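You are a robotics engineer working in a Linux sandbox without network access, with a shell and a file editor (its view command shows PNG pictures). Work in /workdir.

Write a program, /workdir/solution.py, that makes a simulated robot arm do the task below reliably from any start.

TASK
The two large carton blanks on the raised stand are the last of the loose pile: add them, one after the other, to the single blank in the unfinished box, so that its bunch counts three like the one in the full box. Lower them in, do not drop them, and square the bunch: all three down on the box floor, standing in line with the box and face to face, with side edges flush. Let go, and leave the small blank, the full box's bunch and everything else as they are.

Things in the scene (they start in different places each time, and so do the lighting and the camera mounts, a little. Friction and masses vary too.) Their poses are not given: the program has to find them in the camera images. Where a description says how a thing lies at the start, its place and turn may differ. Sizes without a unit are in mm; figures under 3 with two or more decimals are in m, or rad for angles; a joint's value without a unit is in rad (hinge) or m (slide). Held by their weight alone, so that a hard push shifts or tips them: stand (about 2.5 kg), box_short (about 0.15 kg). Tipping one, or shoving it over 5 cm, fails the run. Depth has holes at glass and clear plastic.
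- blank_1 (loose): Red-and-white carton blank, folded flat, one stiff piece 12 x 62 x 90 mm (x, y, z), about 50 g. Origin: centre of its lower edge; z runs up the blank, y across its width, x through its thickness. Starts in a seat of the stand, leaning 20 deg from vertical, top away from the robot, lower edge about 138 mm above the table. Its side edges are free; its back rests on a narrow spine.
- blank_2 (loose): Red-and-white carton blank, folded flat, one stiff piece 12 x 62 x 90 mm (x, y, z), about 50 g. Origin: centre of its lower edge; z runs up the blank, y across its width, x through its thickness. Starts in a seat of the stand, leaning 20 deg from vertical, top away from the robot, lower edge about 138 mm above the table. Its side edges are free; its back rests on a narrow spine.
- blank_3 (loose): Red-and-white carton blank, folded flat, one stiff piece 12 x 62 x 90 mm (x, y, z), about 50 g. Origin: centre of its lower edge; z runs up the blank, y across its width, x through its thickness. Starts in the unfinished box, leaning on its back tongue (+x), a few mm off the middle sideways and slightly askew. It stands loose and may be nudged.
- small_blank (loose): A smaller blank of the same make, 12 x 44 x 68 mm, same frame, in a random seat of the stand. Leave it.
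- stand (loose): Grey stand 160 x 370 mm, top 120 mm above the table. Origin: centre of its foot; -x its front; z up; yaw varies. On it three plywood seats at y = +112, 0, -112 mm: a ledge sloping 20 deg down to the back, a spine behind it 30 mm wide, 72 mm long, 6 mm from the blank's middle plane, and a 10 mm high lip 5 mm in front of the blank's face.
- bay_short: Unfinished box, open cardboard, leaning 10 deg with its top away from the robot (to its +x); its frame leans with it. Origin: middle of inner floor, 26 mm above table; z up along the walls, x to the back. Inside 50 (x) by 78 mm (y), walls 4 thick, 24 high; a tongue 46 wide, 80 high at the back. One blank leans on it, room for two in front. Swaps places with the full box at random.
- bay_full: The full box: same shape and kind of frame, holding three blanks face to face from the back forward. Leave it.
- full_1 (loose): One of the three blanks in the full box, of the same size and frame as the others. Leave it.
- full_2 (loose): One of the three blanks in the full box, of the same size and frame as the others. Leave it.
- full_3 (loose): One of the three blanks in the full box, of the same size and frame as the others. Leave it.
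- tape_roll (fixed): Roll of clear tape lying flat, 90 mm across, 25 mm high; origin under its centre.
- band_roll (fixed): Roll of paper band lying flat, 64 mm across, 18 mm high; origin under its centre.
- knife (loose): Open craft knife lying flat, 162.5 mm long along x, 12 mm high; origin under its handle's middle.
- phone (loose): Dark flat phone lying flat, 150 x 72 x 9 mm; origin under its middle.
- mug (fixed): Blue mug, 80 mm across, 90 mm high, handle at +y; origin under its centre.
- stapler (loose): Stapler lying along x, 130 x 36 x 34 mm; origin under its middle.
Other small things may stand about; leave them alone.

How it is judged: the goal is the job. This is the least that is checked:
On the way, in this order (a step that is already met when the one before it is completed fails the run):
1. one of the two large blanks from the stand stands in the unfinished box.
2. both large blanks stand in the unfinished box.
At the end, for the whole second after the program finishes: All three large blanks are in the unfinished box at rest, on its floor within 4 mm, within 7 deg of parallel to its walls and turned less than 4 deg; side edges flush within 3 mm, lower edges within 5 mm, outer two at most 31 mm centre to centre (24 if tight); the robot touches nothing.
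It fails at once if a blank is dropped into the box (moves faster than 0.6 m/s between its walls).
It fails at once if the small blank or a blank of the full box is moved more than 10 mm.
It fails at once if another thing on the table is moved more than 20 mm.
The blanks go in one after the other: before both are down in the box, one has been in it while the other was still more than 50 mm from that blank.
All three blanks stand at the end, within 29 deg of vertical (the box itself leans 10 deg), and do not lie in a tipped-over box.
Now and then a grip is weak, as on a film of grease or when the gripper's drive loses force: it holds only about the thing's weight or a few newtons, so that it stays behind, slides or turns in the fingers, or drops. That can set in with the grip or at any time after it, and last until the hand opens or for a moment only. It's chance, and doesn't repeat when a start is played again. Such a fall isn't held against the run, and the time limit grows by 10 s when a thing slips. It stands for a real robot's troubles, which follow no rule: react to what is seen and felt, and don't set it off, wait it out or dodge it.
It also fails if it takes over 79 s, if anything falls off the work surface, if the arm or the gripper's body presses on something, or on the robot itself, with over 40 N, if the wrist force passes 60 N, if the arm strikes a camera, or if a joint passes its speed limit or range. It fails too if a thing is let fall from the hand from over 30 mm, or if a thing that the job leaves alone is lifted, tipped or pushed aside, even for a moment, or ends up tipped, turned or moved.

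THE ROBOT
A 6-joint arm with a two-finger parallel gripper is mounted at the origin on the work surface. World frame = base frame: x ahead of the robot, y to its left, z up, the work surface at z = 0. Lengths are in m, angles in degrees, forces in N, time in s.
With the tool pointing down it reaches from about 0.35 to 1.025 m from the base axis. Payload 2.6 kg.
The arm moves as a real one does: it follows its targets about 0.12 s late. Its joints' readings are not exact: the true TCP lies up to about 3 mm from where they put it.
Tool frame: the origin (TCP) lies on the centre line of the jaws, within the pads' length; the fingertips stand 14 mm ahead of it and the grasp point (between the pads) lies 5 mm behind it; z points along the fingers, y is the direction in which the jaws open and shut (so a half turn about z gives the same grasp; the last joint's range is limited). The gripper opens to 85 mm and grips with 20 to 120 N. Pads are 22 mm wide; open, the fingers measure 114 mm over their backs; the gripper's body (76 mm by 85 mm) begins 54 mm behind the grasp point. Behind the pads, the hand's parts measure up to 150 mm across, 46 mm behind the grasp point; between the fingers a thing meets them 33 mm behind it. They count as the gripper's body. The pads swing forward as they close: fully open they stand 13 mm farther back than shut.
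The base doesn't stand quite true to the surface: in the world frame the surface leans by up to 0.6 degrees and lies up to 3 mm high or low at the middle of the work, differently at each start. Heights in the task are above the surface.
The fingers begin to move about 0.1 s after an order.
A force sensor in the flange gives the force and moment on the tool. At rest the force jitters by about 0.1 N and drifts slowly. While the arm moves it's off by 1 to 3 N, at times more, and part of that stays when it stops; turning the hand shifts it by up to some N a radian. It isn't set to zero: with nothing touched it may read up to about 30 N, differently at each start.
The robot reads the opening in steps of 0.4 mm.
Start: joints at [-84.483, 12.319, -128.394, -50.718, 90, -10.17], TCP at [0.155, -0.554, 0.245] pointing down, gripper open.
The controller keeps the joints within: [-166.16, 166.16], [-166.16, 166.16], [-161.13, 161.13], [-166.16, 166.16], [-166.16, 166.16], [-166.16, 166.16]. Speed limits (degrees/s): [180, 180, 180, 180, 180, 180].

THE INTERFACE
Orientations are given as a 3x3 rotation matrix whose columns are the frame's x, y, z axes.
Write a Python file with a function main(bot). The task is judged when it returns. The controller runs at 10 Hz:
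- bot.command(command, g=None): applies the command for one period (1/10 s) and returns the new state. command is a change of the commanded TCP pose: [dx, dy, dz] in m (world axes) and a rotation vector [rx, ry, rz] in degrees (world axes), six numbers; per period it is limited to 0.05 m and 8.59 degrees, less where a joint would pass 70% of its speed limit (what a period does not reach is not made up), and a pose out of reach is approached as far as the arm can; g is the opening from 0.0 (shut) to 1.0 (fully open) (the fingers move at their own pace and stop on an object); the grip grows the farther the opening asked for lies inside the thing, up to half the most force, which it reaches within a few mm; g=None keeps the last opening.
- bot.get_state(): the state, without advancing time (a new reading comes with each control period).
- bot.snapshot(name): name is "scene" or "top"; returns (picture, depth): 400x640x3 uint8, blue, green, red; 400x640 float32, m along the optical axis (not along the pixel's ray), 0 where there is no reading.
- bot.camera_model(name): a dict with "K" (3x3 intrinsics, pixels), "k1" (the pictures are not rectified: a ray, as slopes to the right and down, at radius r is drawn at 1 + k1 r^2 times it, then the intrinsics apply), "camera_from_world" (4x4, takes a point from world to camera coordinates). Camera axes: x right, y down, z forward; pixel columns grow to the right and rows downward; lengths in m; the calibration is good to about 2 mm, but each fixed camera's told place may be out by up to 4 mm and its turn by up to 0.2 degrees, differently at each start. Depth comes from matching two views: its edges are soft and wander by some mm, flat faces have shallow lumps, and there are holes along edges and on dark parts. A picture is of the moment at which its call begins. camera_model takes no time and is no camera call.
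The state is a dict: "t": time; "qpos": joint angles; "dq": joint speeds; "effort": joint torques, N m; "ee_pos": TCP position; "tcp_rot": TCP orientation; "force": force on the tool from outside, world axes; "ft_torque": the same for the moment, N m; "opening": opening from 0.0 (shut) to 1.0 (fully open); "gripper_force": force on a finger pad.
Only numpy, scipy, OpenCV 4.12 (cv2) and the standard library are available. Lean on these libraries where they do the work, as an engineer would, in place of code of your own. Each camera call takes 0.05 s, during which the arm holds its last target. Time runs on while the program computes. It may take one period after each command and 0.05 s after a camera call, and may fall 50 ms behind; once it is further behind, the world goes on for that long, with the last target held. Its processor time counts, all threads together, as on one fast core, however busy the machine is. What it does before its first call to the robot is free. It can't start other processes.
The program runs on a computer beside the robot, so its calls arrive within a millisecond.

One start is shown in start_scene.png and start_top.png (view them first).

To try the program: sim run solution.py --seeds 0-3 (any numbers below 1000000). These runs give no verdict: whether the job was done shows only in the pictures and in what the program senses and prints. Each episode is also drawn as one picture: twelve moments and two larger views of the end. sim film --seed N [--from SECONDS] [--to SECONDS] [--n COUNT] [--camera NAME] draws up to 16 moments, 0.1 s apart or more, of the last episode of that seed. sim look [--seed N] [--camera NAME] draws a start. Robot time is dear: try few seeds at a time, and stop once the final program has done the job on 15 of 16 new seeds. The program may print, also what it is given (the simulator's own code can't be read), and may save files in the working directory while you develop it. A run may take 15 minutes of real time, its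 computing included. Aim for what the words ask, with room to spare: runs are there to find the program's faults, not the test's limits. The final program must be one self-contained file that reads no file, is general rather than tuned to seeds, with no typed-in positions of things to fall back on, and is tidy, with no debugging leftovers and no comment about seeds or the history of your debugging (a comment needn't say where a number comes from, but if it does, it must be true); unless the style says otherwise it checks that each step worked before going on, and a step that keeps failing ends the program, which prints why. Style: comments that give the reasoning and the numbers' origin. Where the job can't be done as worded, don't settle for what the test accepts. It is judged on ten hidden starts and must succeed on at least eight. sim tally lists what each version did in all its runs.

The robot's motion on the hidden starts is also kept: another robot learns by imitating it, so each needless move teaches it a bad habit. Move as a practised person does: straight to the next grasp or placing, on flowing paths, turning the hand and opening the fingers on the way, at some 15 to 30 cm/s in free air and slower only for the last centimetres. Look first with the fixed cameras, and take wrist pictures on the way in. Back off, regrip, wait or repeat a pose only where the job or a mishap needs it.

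```bash
cd /workdir; ls -la; sim --help; which python python3; python3 -V; nproc
```

View /workdir/start_scene.png

View /workdir/start_top.png

```text
total 664
drwxr-xr-x  3 agent agent   4096 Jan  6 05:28 .
drwxr-xr-x 23 root  root    4096 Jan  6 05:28 ..
drwxr-xr-x  2 agent agent   4096 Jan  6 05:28 pics
-rw-r--r--  1 agent agent 355753 Jan  1  1970 start_scene.png
-rw-r--r--  1 agent agent 308532 Jan  1  1970 start_top.png
usage: sim [-h] {run,look,film,tally} ...

positional arguments:
  {run,look,film,tally}

options:
  -h, --help            show this help message and exit
/bin/python
/bin/python3
Python 3.13.15
4
```

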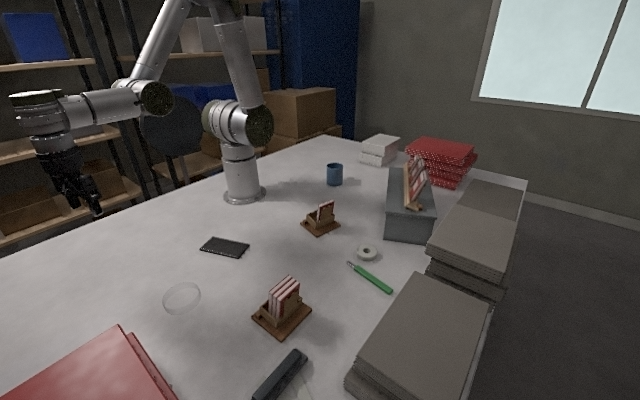

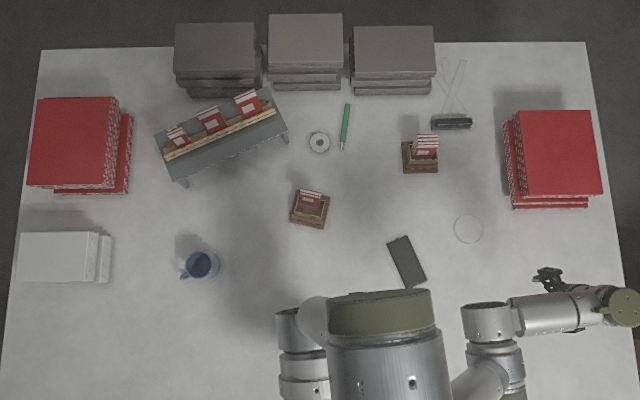

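```bash
cd /workdir; for c in run look film tally; do sim $c --help; done; ls pics; python -c "import matplotlib; print(matplotlib.__version__)"; pip list 2>/dev/null
```

```text
usage: sim run [-h] [--seeds SEEDS] [--film] program

positional arguments:
  program

options:
  -h, --help     show this help message and exit
  --seeds SEEDS
  --film
usage: sim look [-h] [--seed SEED] [--camera CAMERA]

options:
  -h, --help       show this help message and exit
  --seed SEED
  --camera CAMERA
usage: sim film [-h] [--seed SEED] [--from START] [--to STOP] [--n N]
                [--camera CAMERA]

options:
  -h, --help       show this help message and exit
  --seed SEED
  --from START
  --to STOP
  --n N
  --camera CAMERA
usage: sim tally [-h] [program]

positional arguments:
  program

options:
  -h, --help  show this help message and exit
Traceback (most recent call last):
  File "<string>", line 1, in <module>
    import matplotlib; print(matplotlib.__version__)
    ^^^^^^^^^^^^^^^^^
ModuleNotFoundError: No module named 'matplotlib'
```

```bash
cd /workdir; mkdir -p data; cat > cap.py <<'E'
import numpy as np, pickle, time, os
def main(bot):
    d={'state':bot.get_state()}
    for n in ('top','scene'):
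        d[n+'_m']=bot.camera_model(n)
        d[n]=[bot.snapshot(n) for _ in range(4)]
    k=len(os.listdir('data'))
    import hashlib
    name='data/c_%d_%s.pkl'%(time.time_ns(),hashlib.md5(d['top'][0][0].tobytes()).hexdigest()[:4])
    pickle.dump(d,open(name,'wb'))
    print(name); print(d['state']); print(d['top_m'],d['scene_m'])
E
time sim run cap.py --seeds 0-3; ls data pics
```

```text
seed 0: ran (1.7 s)
  peaks (forces smoothed over 0.04 s; joint_speed as a share of its limit): {'wrist_N': 0.05, 'joint_speed': 0.0}
  printed:
    data/c_1799213371855118369_278b.pkl
    {'t': 0.0, 'qpos': array([ -84.48027926,   12.32140185, -128.4027611 ,  -50.45020069,
             90.00072086,  -10.17054306]), 'dq': array([ 0.12108364, -0.05584893, -0.08061638, -0.00512741, -0.03136626,
           -0.00817583]), 'effort': array([-3.27345872e-01, -5.70208992e+01,  3.14102005e+01, -6.59750267e+00,
            3.43139643e-03,  5.29390716e-03]), 'ee_pos': array([ 0.15540521, -0.55247643,  0.24414857]), 'tcp_rot': array([[ 2.70435772e-01, -9.62737915e-01, -4.47404102e-04],
           [-9.62726526e-01, -2.70434785e-01,  4.76056438e-03],
           [-4.70416946e-03, -8.56699105e-04, -9.99988568e-01]]), 'force': array([  7.10659908,  13.54509596, -22.68077638]), 'ft_torque': array([ 0.46179716, -0.02466309,  0.13076358]), 'gripper_force': 0.0, 'opening': 0.9990983606557376}
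    {'K': array([[394.54199132,   0.        , 315.59944139],
           [  0.        , 394.54199132, 193.40725132],
           [  0.        ,   0.        ,   1.        ]]), 'k1': -0.02351601109583425, 'camera_from_world': array([[-0.02470022, -0.99966602, -0.00759867, -0.00795636],
           [-0.9790833 ,  0.02572578, -0.20182684,  0.45689146],
           [ 0.20195491,  0.00245456, -0.97939174,  1.15707144],
           [ 0.        ,  0.        ,  0.        ,  1.        ]])} {'K': array([[269.05282823,   0.        , 321.43904243],
           [  0.        , 269.05282823, 199.02054147],
           [  0.        ,   0.        ,   1.        ]]), 'k1': -0.03941307170297301, 'camera_from_world': array([[ 0.76363426,  0.64562851,  0.0051521 , -0.32834457],
           [ 0.34570843, -0.40213034, -0.84780709, -0.06755128],
           [-0.54529662,  0.64919567, -0.53027972,  1.19782742],
           [ 0.        ,  0.        ,  0.        ,  1.        ]])}
seed 1: ran (1.7 s)
  peaks (forces smoothed over 0.04 s; joint_speed as a share of its limit): {'wrist_N': 0.39, 'joint_speed': 0.0}
  printed:
    data/c_1799213371826872449_5e48.pkl
    {'t': 0.0, 'qpos': array([ -84.48516597,   12.66467271, -128.4111691 ,  -50.45665931,
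             89.99975533,  -10.16986145]), 'dq': array([-0.03872667,  0.18441059, -0.36214591,  0.21971619,  0.09947739,
            0.08608467]), 'effort': array([ 3.13853505e-01, -3.51092175e+01,  3.17841678e+01, -6.57324845e+00,
            2.80218662e-02,  1.22384929e-02]), 'ee_pos': array([ 0.15530182, -0.5519462 ,  0.24072346]), 'tcp_rot': array([[ 0.27033776, -0.96276498, -0.0010428 ],
           [-0.96270678, -0.27033307,  0.01075613],
           [-0.01063753, -0.00190388, -0.99994161]]), 'force': array([  1.98565244, -12.99406415,  -5.85073385]), 'ft_torque': array([ 0.03686533, -0.0066422 ,  0.03871575]), 'gripper_force': 0.0, 'opening': 0.9990983606557376}
    {'K': array([[394.54199132,   0.        , 315.59944139],
           [  0.        , 394.54199132, 193.40725132],
           [  0.        ,   0.        ,   1.        ]]), 'k1': -0.02351601109583425, 'camera_from_world': array([[-4.08422479e-02, -9.99139279e-01, -7.25341584e-03,
             1.23418803e-02],
           [-9.78588231e-01,  4.14657780e-02, -2.01607696e-01,
             4.55735990e-01],
           [ 2.01734937e-01, -1.13600413e-03, -9.79439495e-01,
             1.17946765e+00],
           [ 0.00000000e+00,  0.00000000e+00,  0.00000000e+00,
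             1.00000000e+00]])} {'K': array([[269.05282823,   0.        , 321.43904243],
           [  0.        , 269.05282823, 199.02054147],
           [  0.        ,   0.        ,   1.        ]]), 'k1': -0.03941307170297301, 'camera_from_world': array([[ 7.75469980e-01,  6.31384074e-01,  6.79038581e-04,
            -3.38374897e-01],
           [ 3.09592621e-01, -3.79305897e-01, -8.71940047e-01,
            -5.01090852e-02],
           [-5.50271496e-01,  6.76373556e-01, -4.89612186e-01,
             1.19150838e+00],
           [ 0.00000000e+00,  0.00000000e+00,  0.00000000e+00,
             1.00000000e+00]])}
seed 2: ran (1.7 s)
  peaks (forces smoothed over 0.04 s; joint_speed as a share of its limit): {'wrist_N': 1.21, 'joint_speed': 0.0}
  printed:
    data/c_1799213371821469315_c1d3.pkl
    {'t': 0.0, 'qpos': array([ -84.47168988,   12.64361534, -128.70756091,  -50.47178849,
             90.0023727 ,  -10.16967609]), 'dq': array([-0.05293905,  0.39739149, -0.44033303,  0.45123446,  0.06071496,
           -0.06335954]), 'effort': array([-4.40304759e-01, -3.46999221e+01,  2.17820820e+01, -6.49992210e+00,
           -4.27949618e-03, -9.60294578e-03]), 'ee_pos': array([ 0.15519215, -0.54932913,  0.23858197]), 'tcp_rot': array([[ 0.27055545, -0.96270332, -0.00143733],
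           [-0.96258598, -0.27054529,  0.01528021],
           [-0.01509917, -0.00275059, -0.99988222]]), 'force': array([ -0.53235934,  -4.8848448 , -19.48561985]), 'ft_torque': array([ 0.09424215, -0.2967239 ,  0.07290902]), 'gripper_force': 0.0, 'opening': 0.9990983606557376}
    {'K': array([[394.54199132,   0.        , 315.59944139],
           [  0.        , 394.54199132, 193.40725132],
           [  0.        ,   0.        ,   1.        ]]), 'k1': -0.02351601109583425, 'camera_from_world': array([[-0.10810556, -0.99413048, -0.00421542,  0.03082007],
           [-0.97250559,  0.10663187, -0.20703266,  0.4579705 ],
           [ 0.20626698, -0.01828186, -0.97832495,  1.1781442 ],
           [ 0.        ,  0.        ,  0.        ,  1.        ]])} {'K': array([[269.05282823,   0.        , 321.43904243],
           [  0.        , 269.05282823, 199.02054147],
           [  0.        ,   0.        ,   1.        ]]), 'k1': -0.03941307170297301, 'camera_from_world': array([[ 0.75778825,  0.65229763, -0.01627168, -0.32359821],
           [ 0.33392473, -0.40911076, -0.84918942, -0.07768493],
           [-0.56058116,  0.63807225, -0.52783763,  1.20401355],
           [ 0.        ,  0.        ,  0.        ,  1.        ]])}
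seed 3: ran (1.7 s)
  peaks (forces smoothed over 0.04 s; joint_speed as a share of its limit): {'wrist_N': 0.06, 'joint_speed': 0.0}
  printed:
    data/c_1799213371833772624_02c1.pkl
    {'t': 0.0, 'qpos': array([ -84.4754905 ,   12.32159627, -128.40319166,  -50.44992623,
             90.00264468,  -10.17000912]), 'dq': array([ 0.02195221,  0.01376298,  0.01464091,  0.13206541,  0.00704953,
           -0.03902246]), 'effort': array([-3.85218693e-01, -5.72233978e+01,  3.13285758e+01, -6.58730424e+00,
           -7.15845768e-03, -2.00480448e-03]), 'ee_pos': array([ 0.15545837, -0.55245752,  0.24414201]), 'tcp_rot': array([[ 2.70507259e-01, -9.62717845e-01, -4.15892067e-04],
           [-9.62706395e-01, -2.70506106e-01,  4.77938437e-03],
           [-4.71369997e-03, -8.92476213e-04, -9.99988492e-01]]), 'force': array([6.41802608, 0.04054328, 0.72895787]), 'ft_torque': array([-0.01141958, -0.08155214,  0.05736473]), 'gripper_force': 0.0, 'opening': 0.9990983606557376}
    {'K': array([[394.54199132,   0.        , 315.59944139],
           [  0.        , 394.54199132, 193.40725132],
           [  0.        ,   0.        ,   1.        ]]), 'k1': -0.02351601109583425, 'camera_from_world': array([[ 2.30830331e-02, -9.99684046e-01, -9.94898491e-03,
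            -9.39398712e-04],
           [-9.82403089e-01, -2.08368242e-02, -1.85607105e-01,
             4.36045019e-01],
           [ 1.85341156e-01,  1.40582884e-02, -9.82573672e-01,
             1.18494274e+00],
           [ 0.00000000e+00,  0.00000000e+00,  0.00000000e+00,
             1.00000000e+00]])} {'K': array([[269.05282823,   0.        , 321.43904243],
           [  0.        , 269.05282823, 199.02054147],
           [  0.        ,   0.        ,   1.        ]]), 'k1': -0.03941307170297301, 'camera_from_world': array([[ 0.75999303,  0.64991664,  0.00435399, -0.32529033],
           [ 0.34852502, -0.40188193, -0.84677106, -0.08703691],
           [-0.54858081,  0.64505757, -0.53193968,  1.20761811],
           [ 0.        ,  0.        ,  0.        ,  1.        ]])}
4 run
data:
c_1799213371821469315_c1d3.pkl
c_1799213371826872449_5e48.pkl
c_1799213371833772624_02c1.pkl
c_1799213371855118369_278b.pkl

pics:

real	0m6.362s
user	0m0.020s
sys	0m0.010s
```

```bash
cd /workdir; cat > cap.py <<'E'
import numpy as np, pickle, time, os, hashlib
def main(bot):
    d={'state':bot.get_state()}
    for n in ('top','scene'):
        d[n+'_m']=bot.camera_model(n)
        d[n]=[bot.snapshot(n) for _ in range(4)]
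    name='data/c_%d_%s.pkl'%(time.time_ns(),hashlib.md5(d['top'][0][0].tobytes()).hexdigest()[:4])
    pickle.dump(d,open(name,'wb'))
    print(name)
E
cd data; mv *278b.pkl s0.pkl; mv *5e48.pkl s1.pkl; mv *c1d3.pkl s2.pkl; mv *02c1.pkl s3.pkl; cd ..
sim run cap.py --seeds 4-11 | tee o.txt | awk '/^seed/{s=$2; sub(":","",s)} /data\/c_/{print "mv",$1,"data/s" s ".pkl"}' | sh; ls data pics; tail -5 o.txt
cat > v.py <<'E'
import pickle,cv2,numpy as np
ims=[pickle.load(open(f'data/s{i}.pkl','rb')) for i in range(12)]
for n in('top','scene'):
    cv2.imwrite(f'pics/all_{n}.png',np.vstack([np.hstack([ims[r*3+c][n][0][0] for c in range(3)]) for r in range(4)]))
E
python v.py
```

View /workdir/pics/all_top.png

View /workdir/pics/all_scene.png

```text
data:
s0.pkl
s1.pkl
s10.pkl
s11.pkl
s2.pkl
s3.pkl
s4.pkl
s5.pkl
s6.pkl
s7.pkl
s8.pkl
s9.pkl

pics:
seed 11: ran (1.7 s)
  peaks (forces smoothed over 0.04 s; joint_speed as a share of its limit): {'wrist_N': 0.06, 'joint_speed': 0.0}
  printed:
    data/c_1799213394652938945_e19f.pkl
8 run
```

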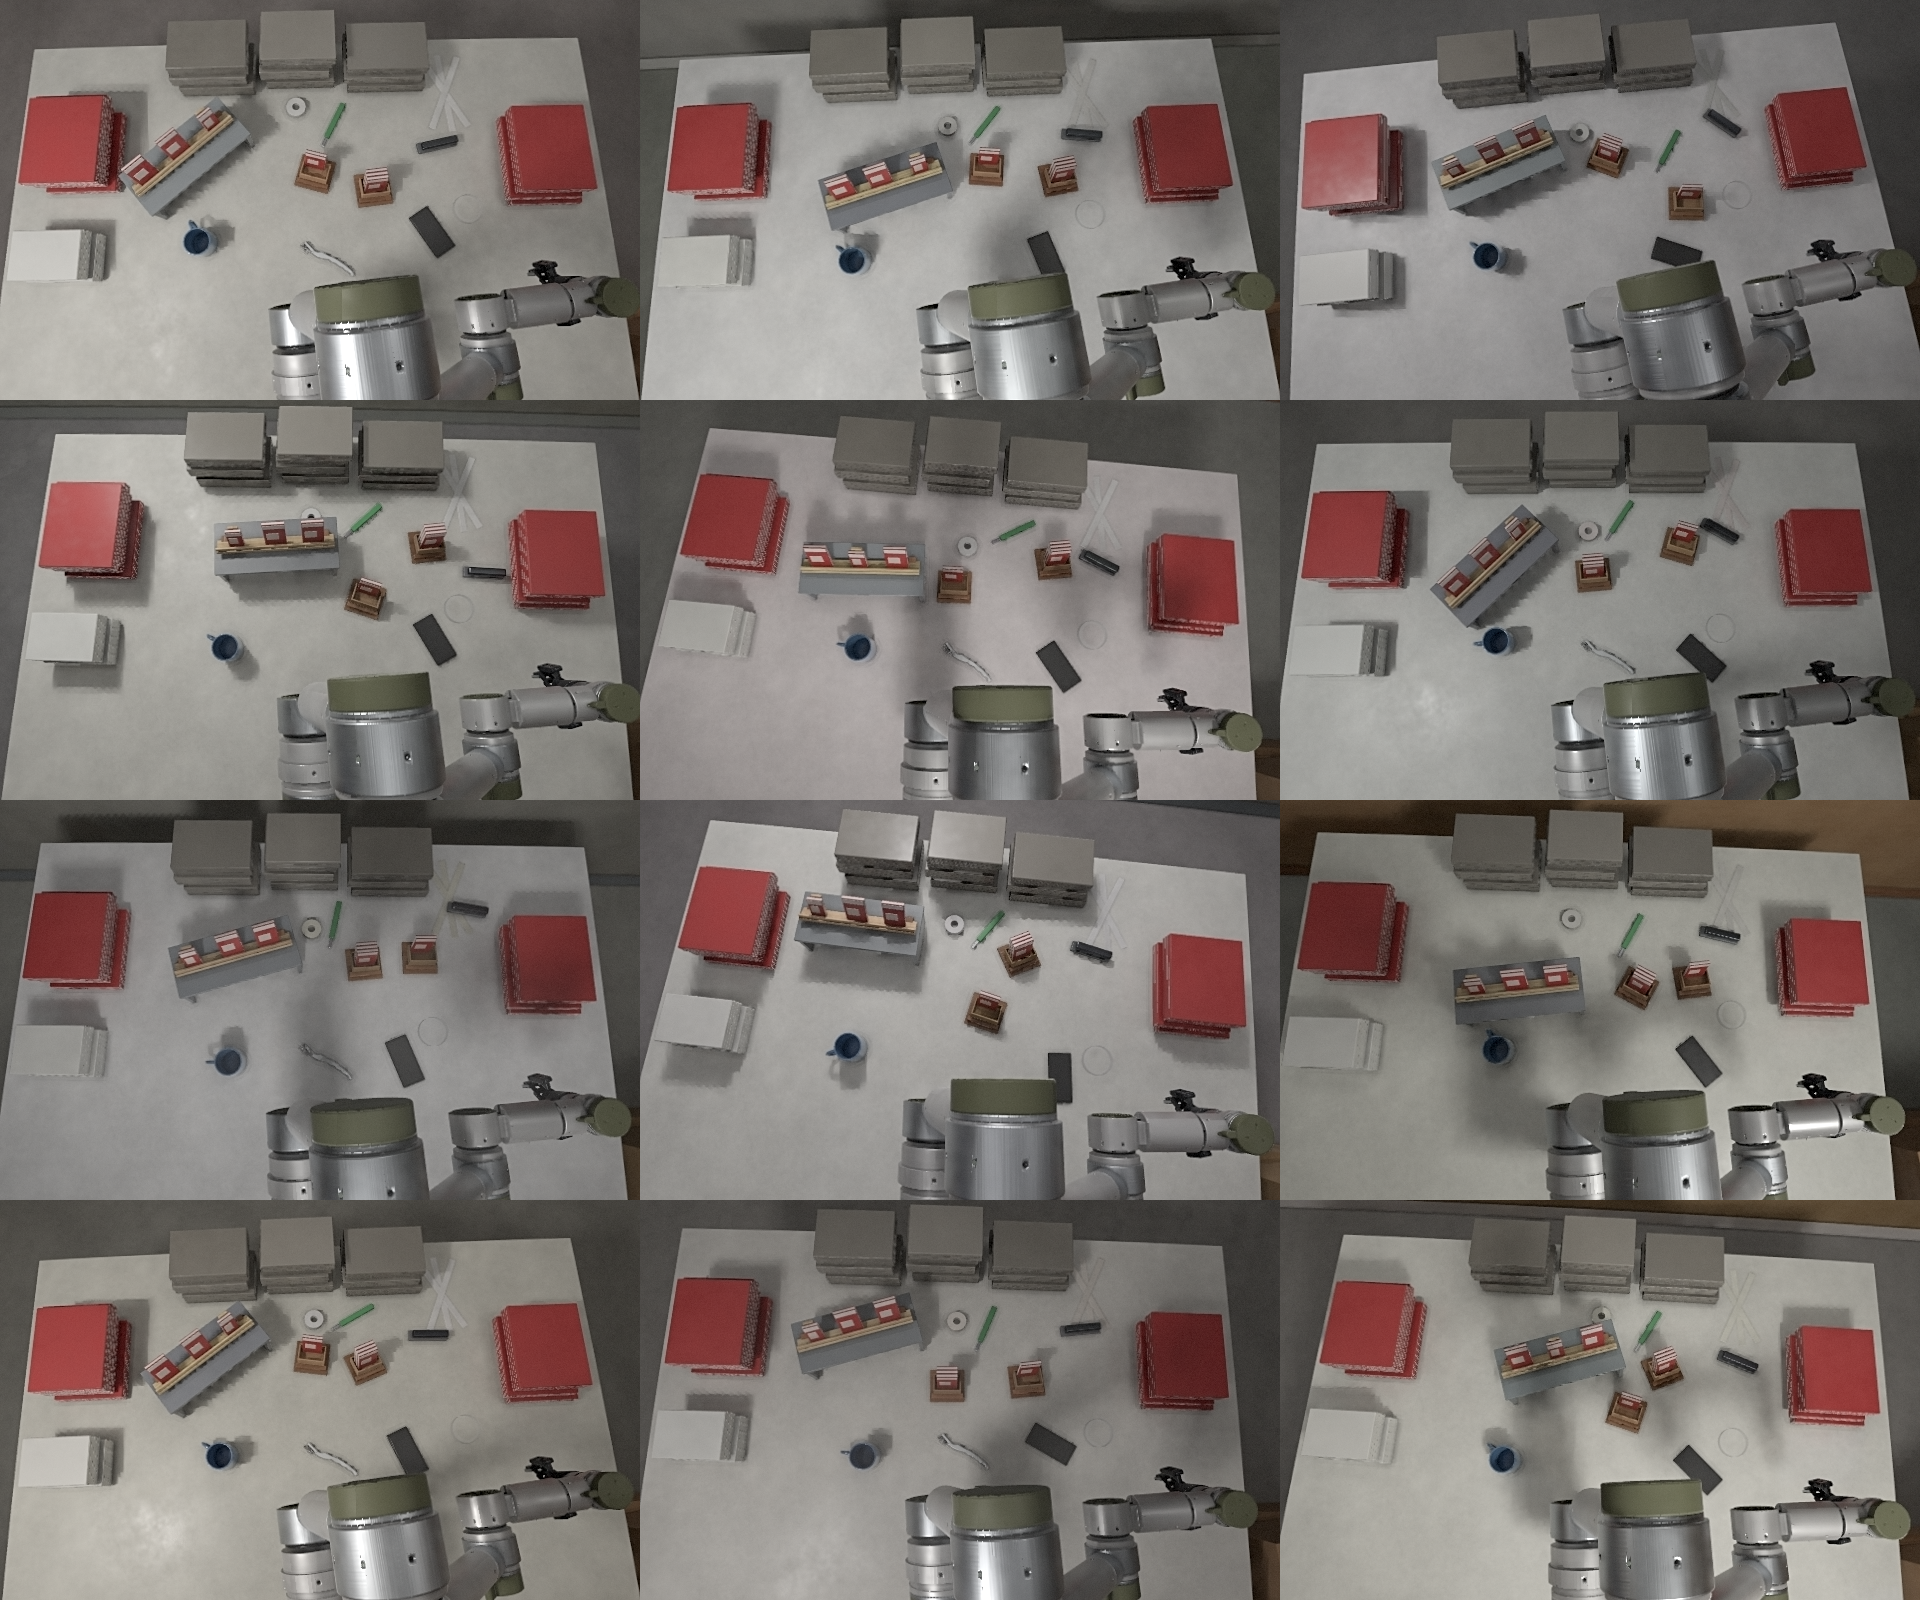

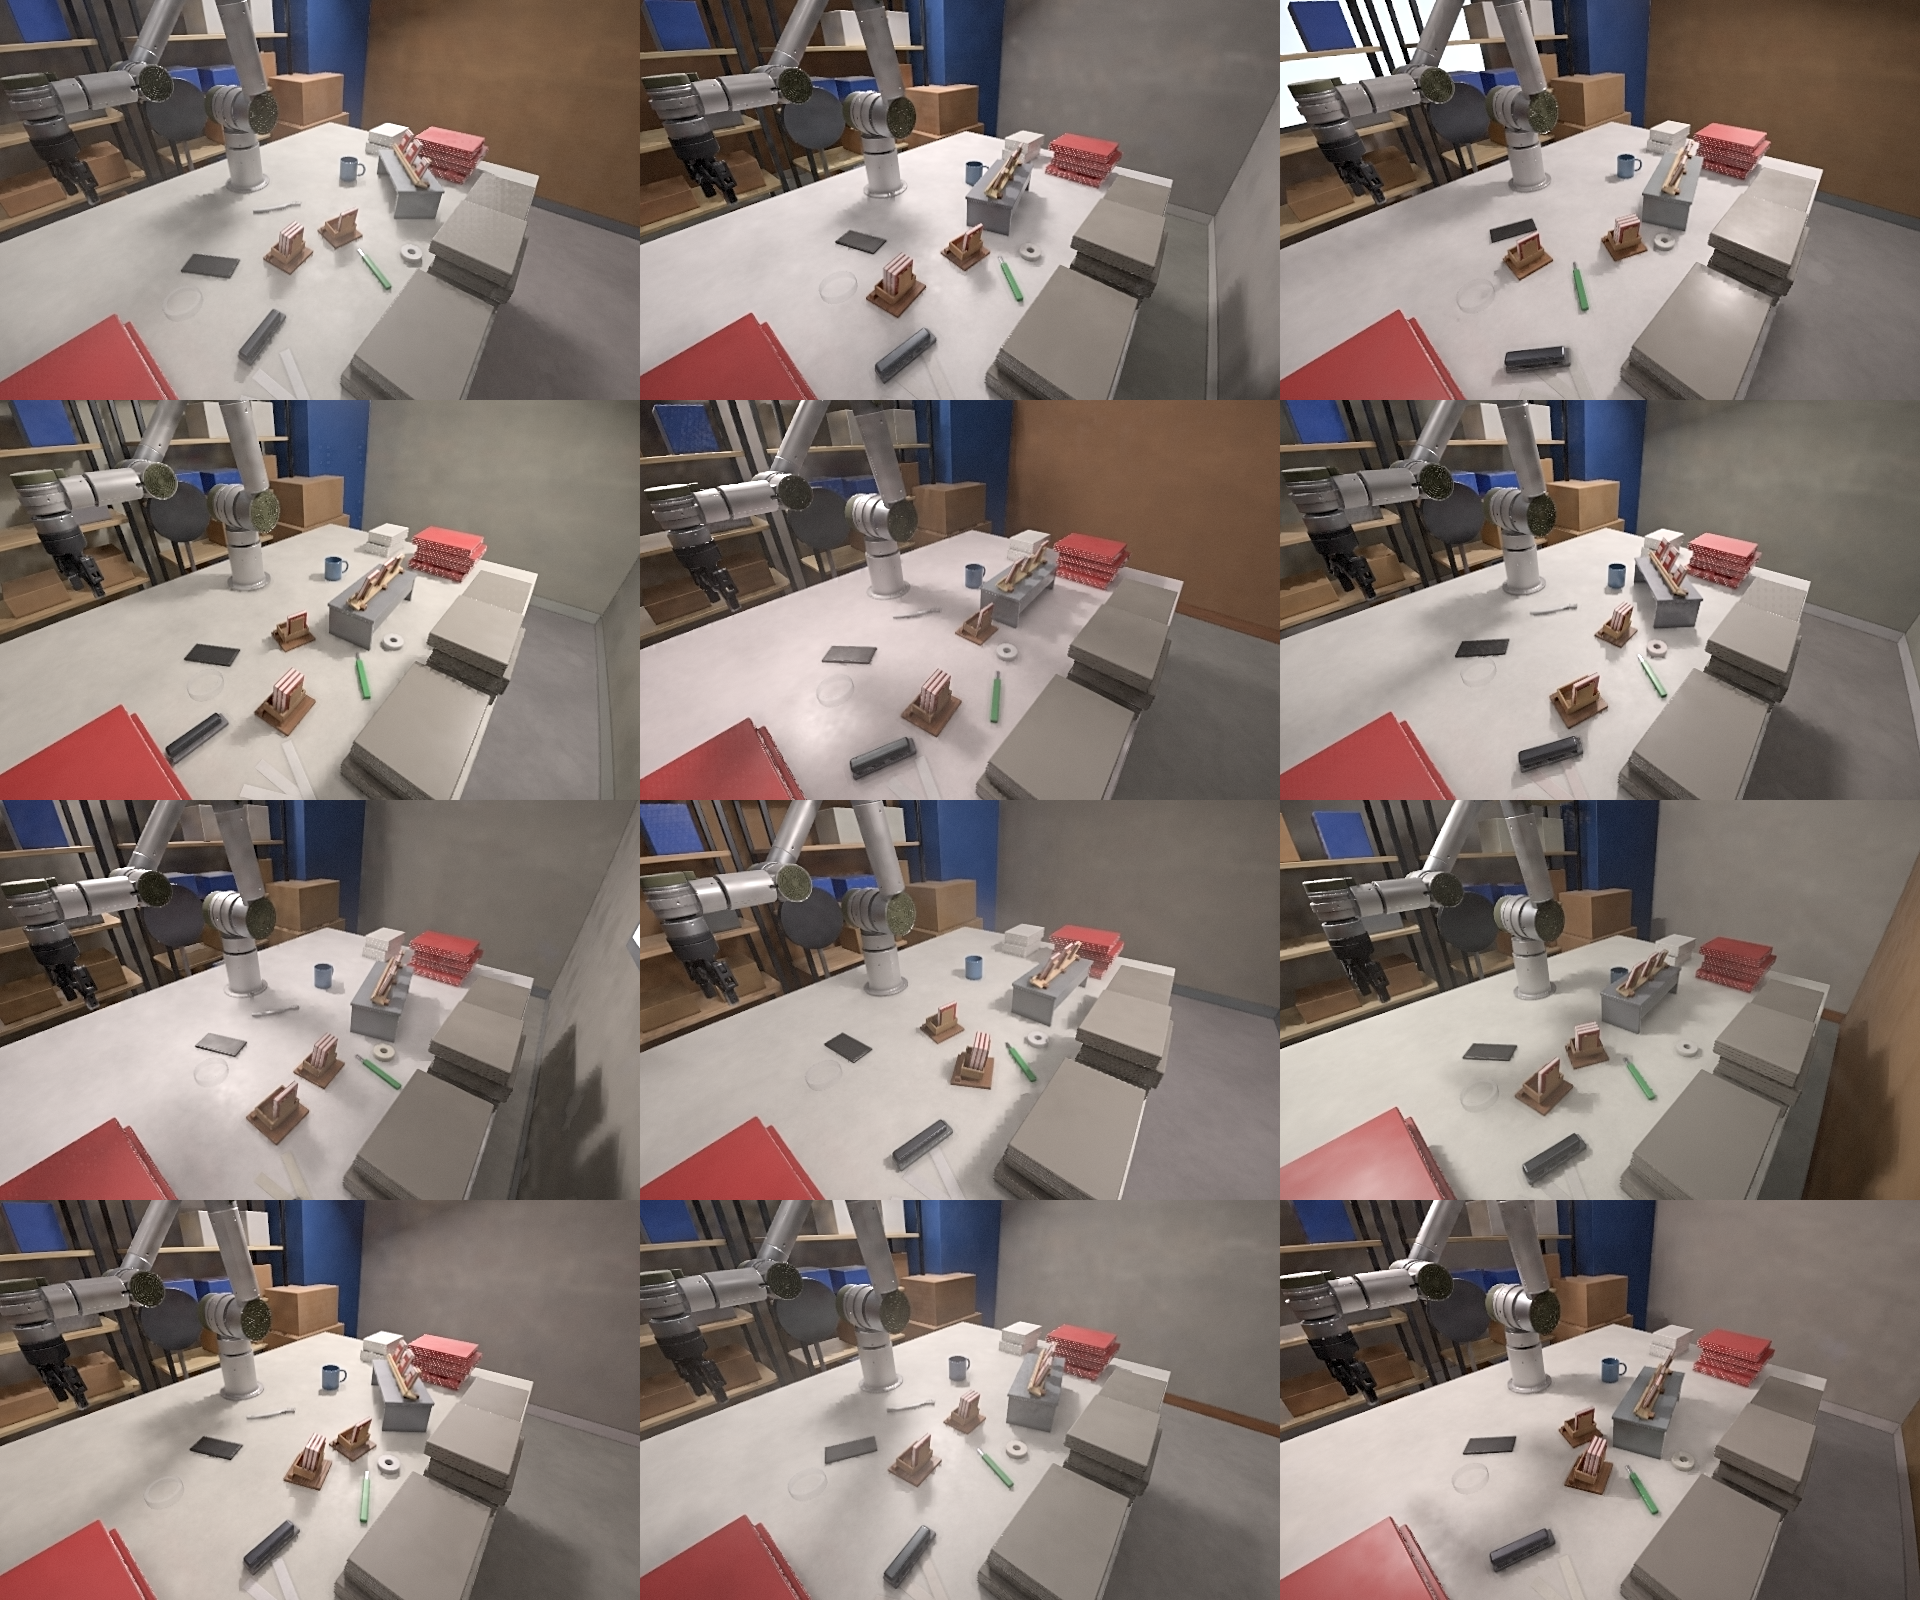

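```bash
cd /workdir; cat > v2.py <<'E'
import pickle,cv2,numpy as np
d=pickle.load(open('data/s0.pkl','rb'))
def crop(n,x0,y0,w,h,s):
    im=np.mean([a[0] for a in d[n]],0).astype(np.uint8)[y0:y0+h,x0:x0+w]
    one=d[n][0][0][y0:y0+h,x0:x0+w]
    dp=d[n][0][1][y0:y0+h,x0:x0+w]
    v=dp[dp>0]; lo,hi=np.percentile(v,[1,99])
    c=cv2.applyColorMap(np.clip((dp-lo)/(hi-lo)*255,0,255).astype(np.uint8),cv2.COLORMAP_TURBO); c[dp==0]=0
    return np.vstack([cv2.resize(a,None,fx=s,fy=s,interpolation=cv2.INTER_NEAREST if a is c else cv2.INTER_CUBIC) for a in(im,c)])
cv2.imwrite('pics/z1.png',crop('top',110,90,300,130,6))
cv2.imwrite('pics/z2.png',crop('scene',250,120,210,160,6))
for n in('top','scene'):
  D=np.array([a[1] for a in d[n]]); ok=(D>0).all(0); print(np.median(D.std(0)[ok]), np.array([a[0] for a in d[n]]).std(0).mean())
E
python v2.py
```

View /workdir/pics/z1.png

View /workdir/pics/z2.png

```text
0.0021220292 1.1290317488094437
0.0020455085 1.1562822255982583
```

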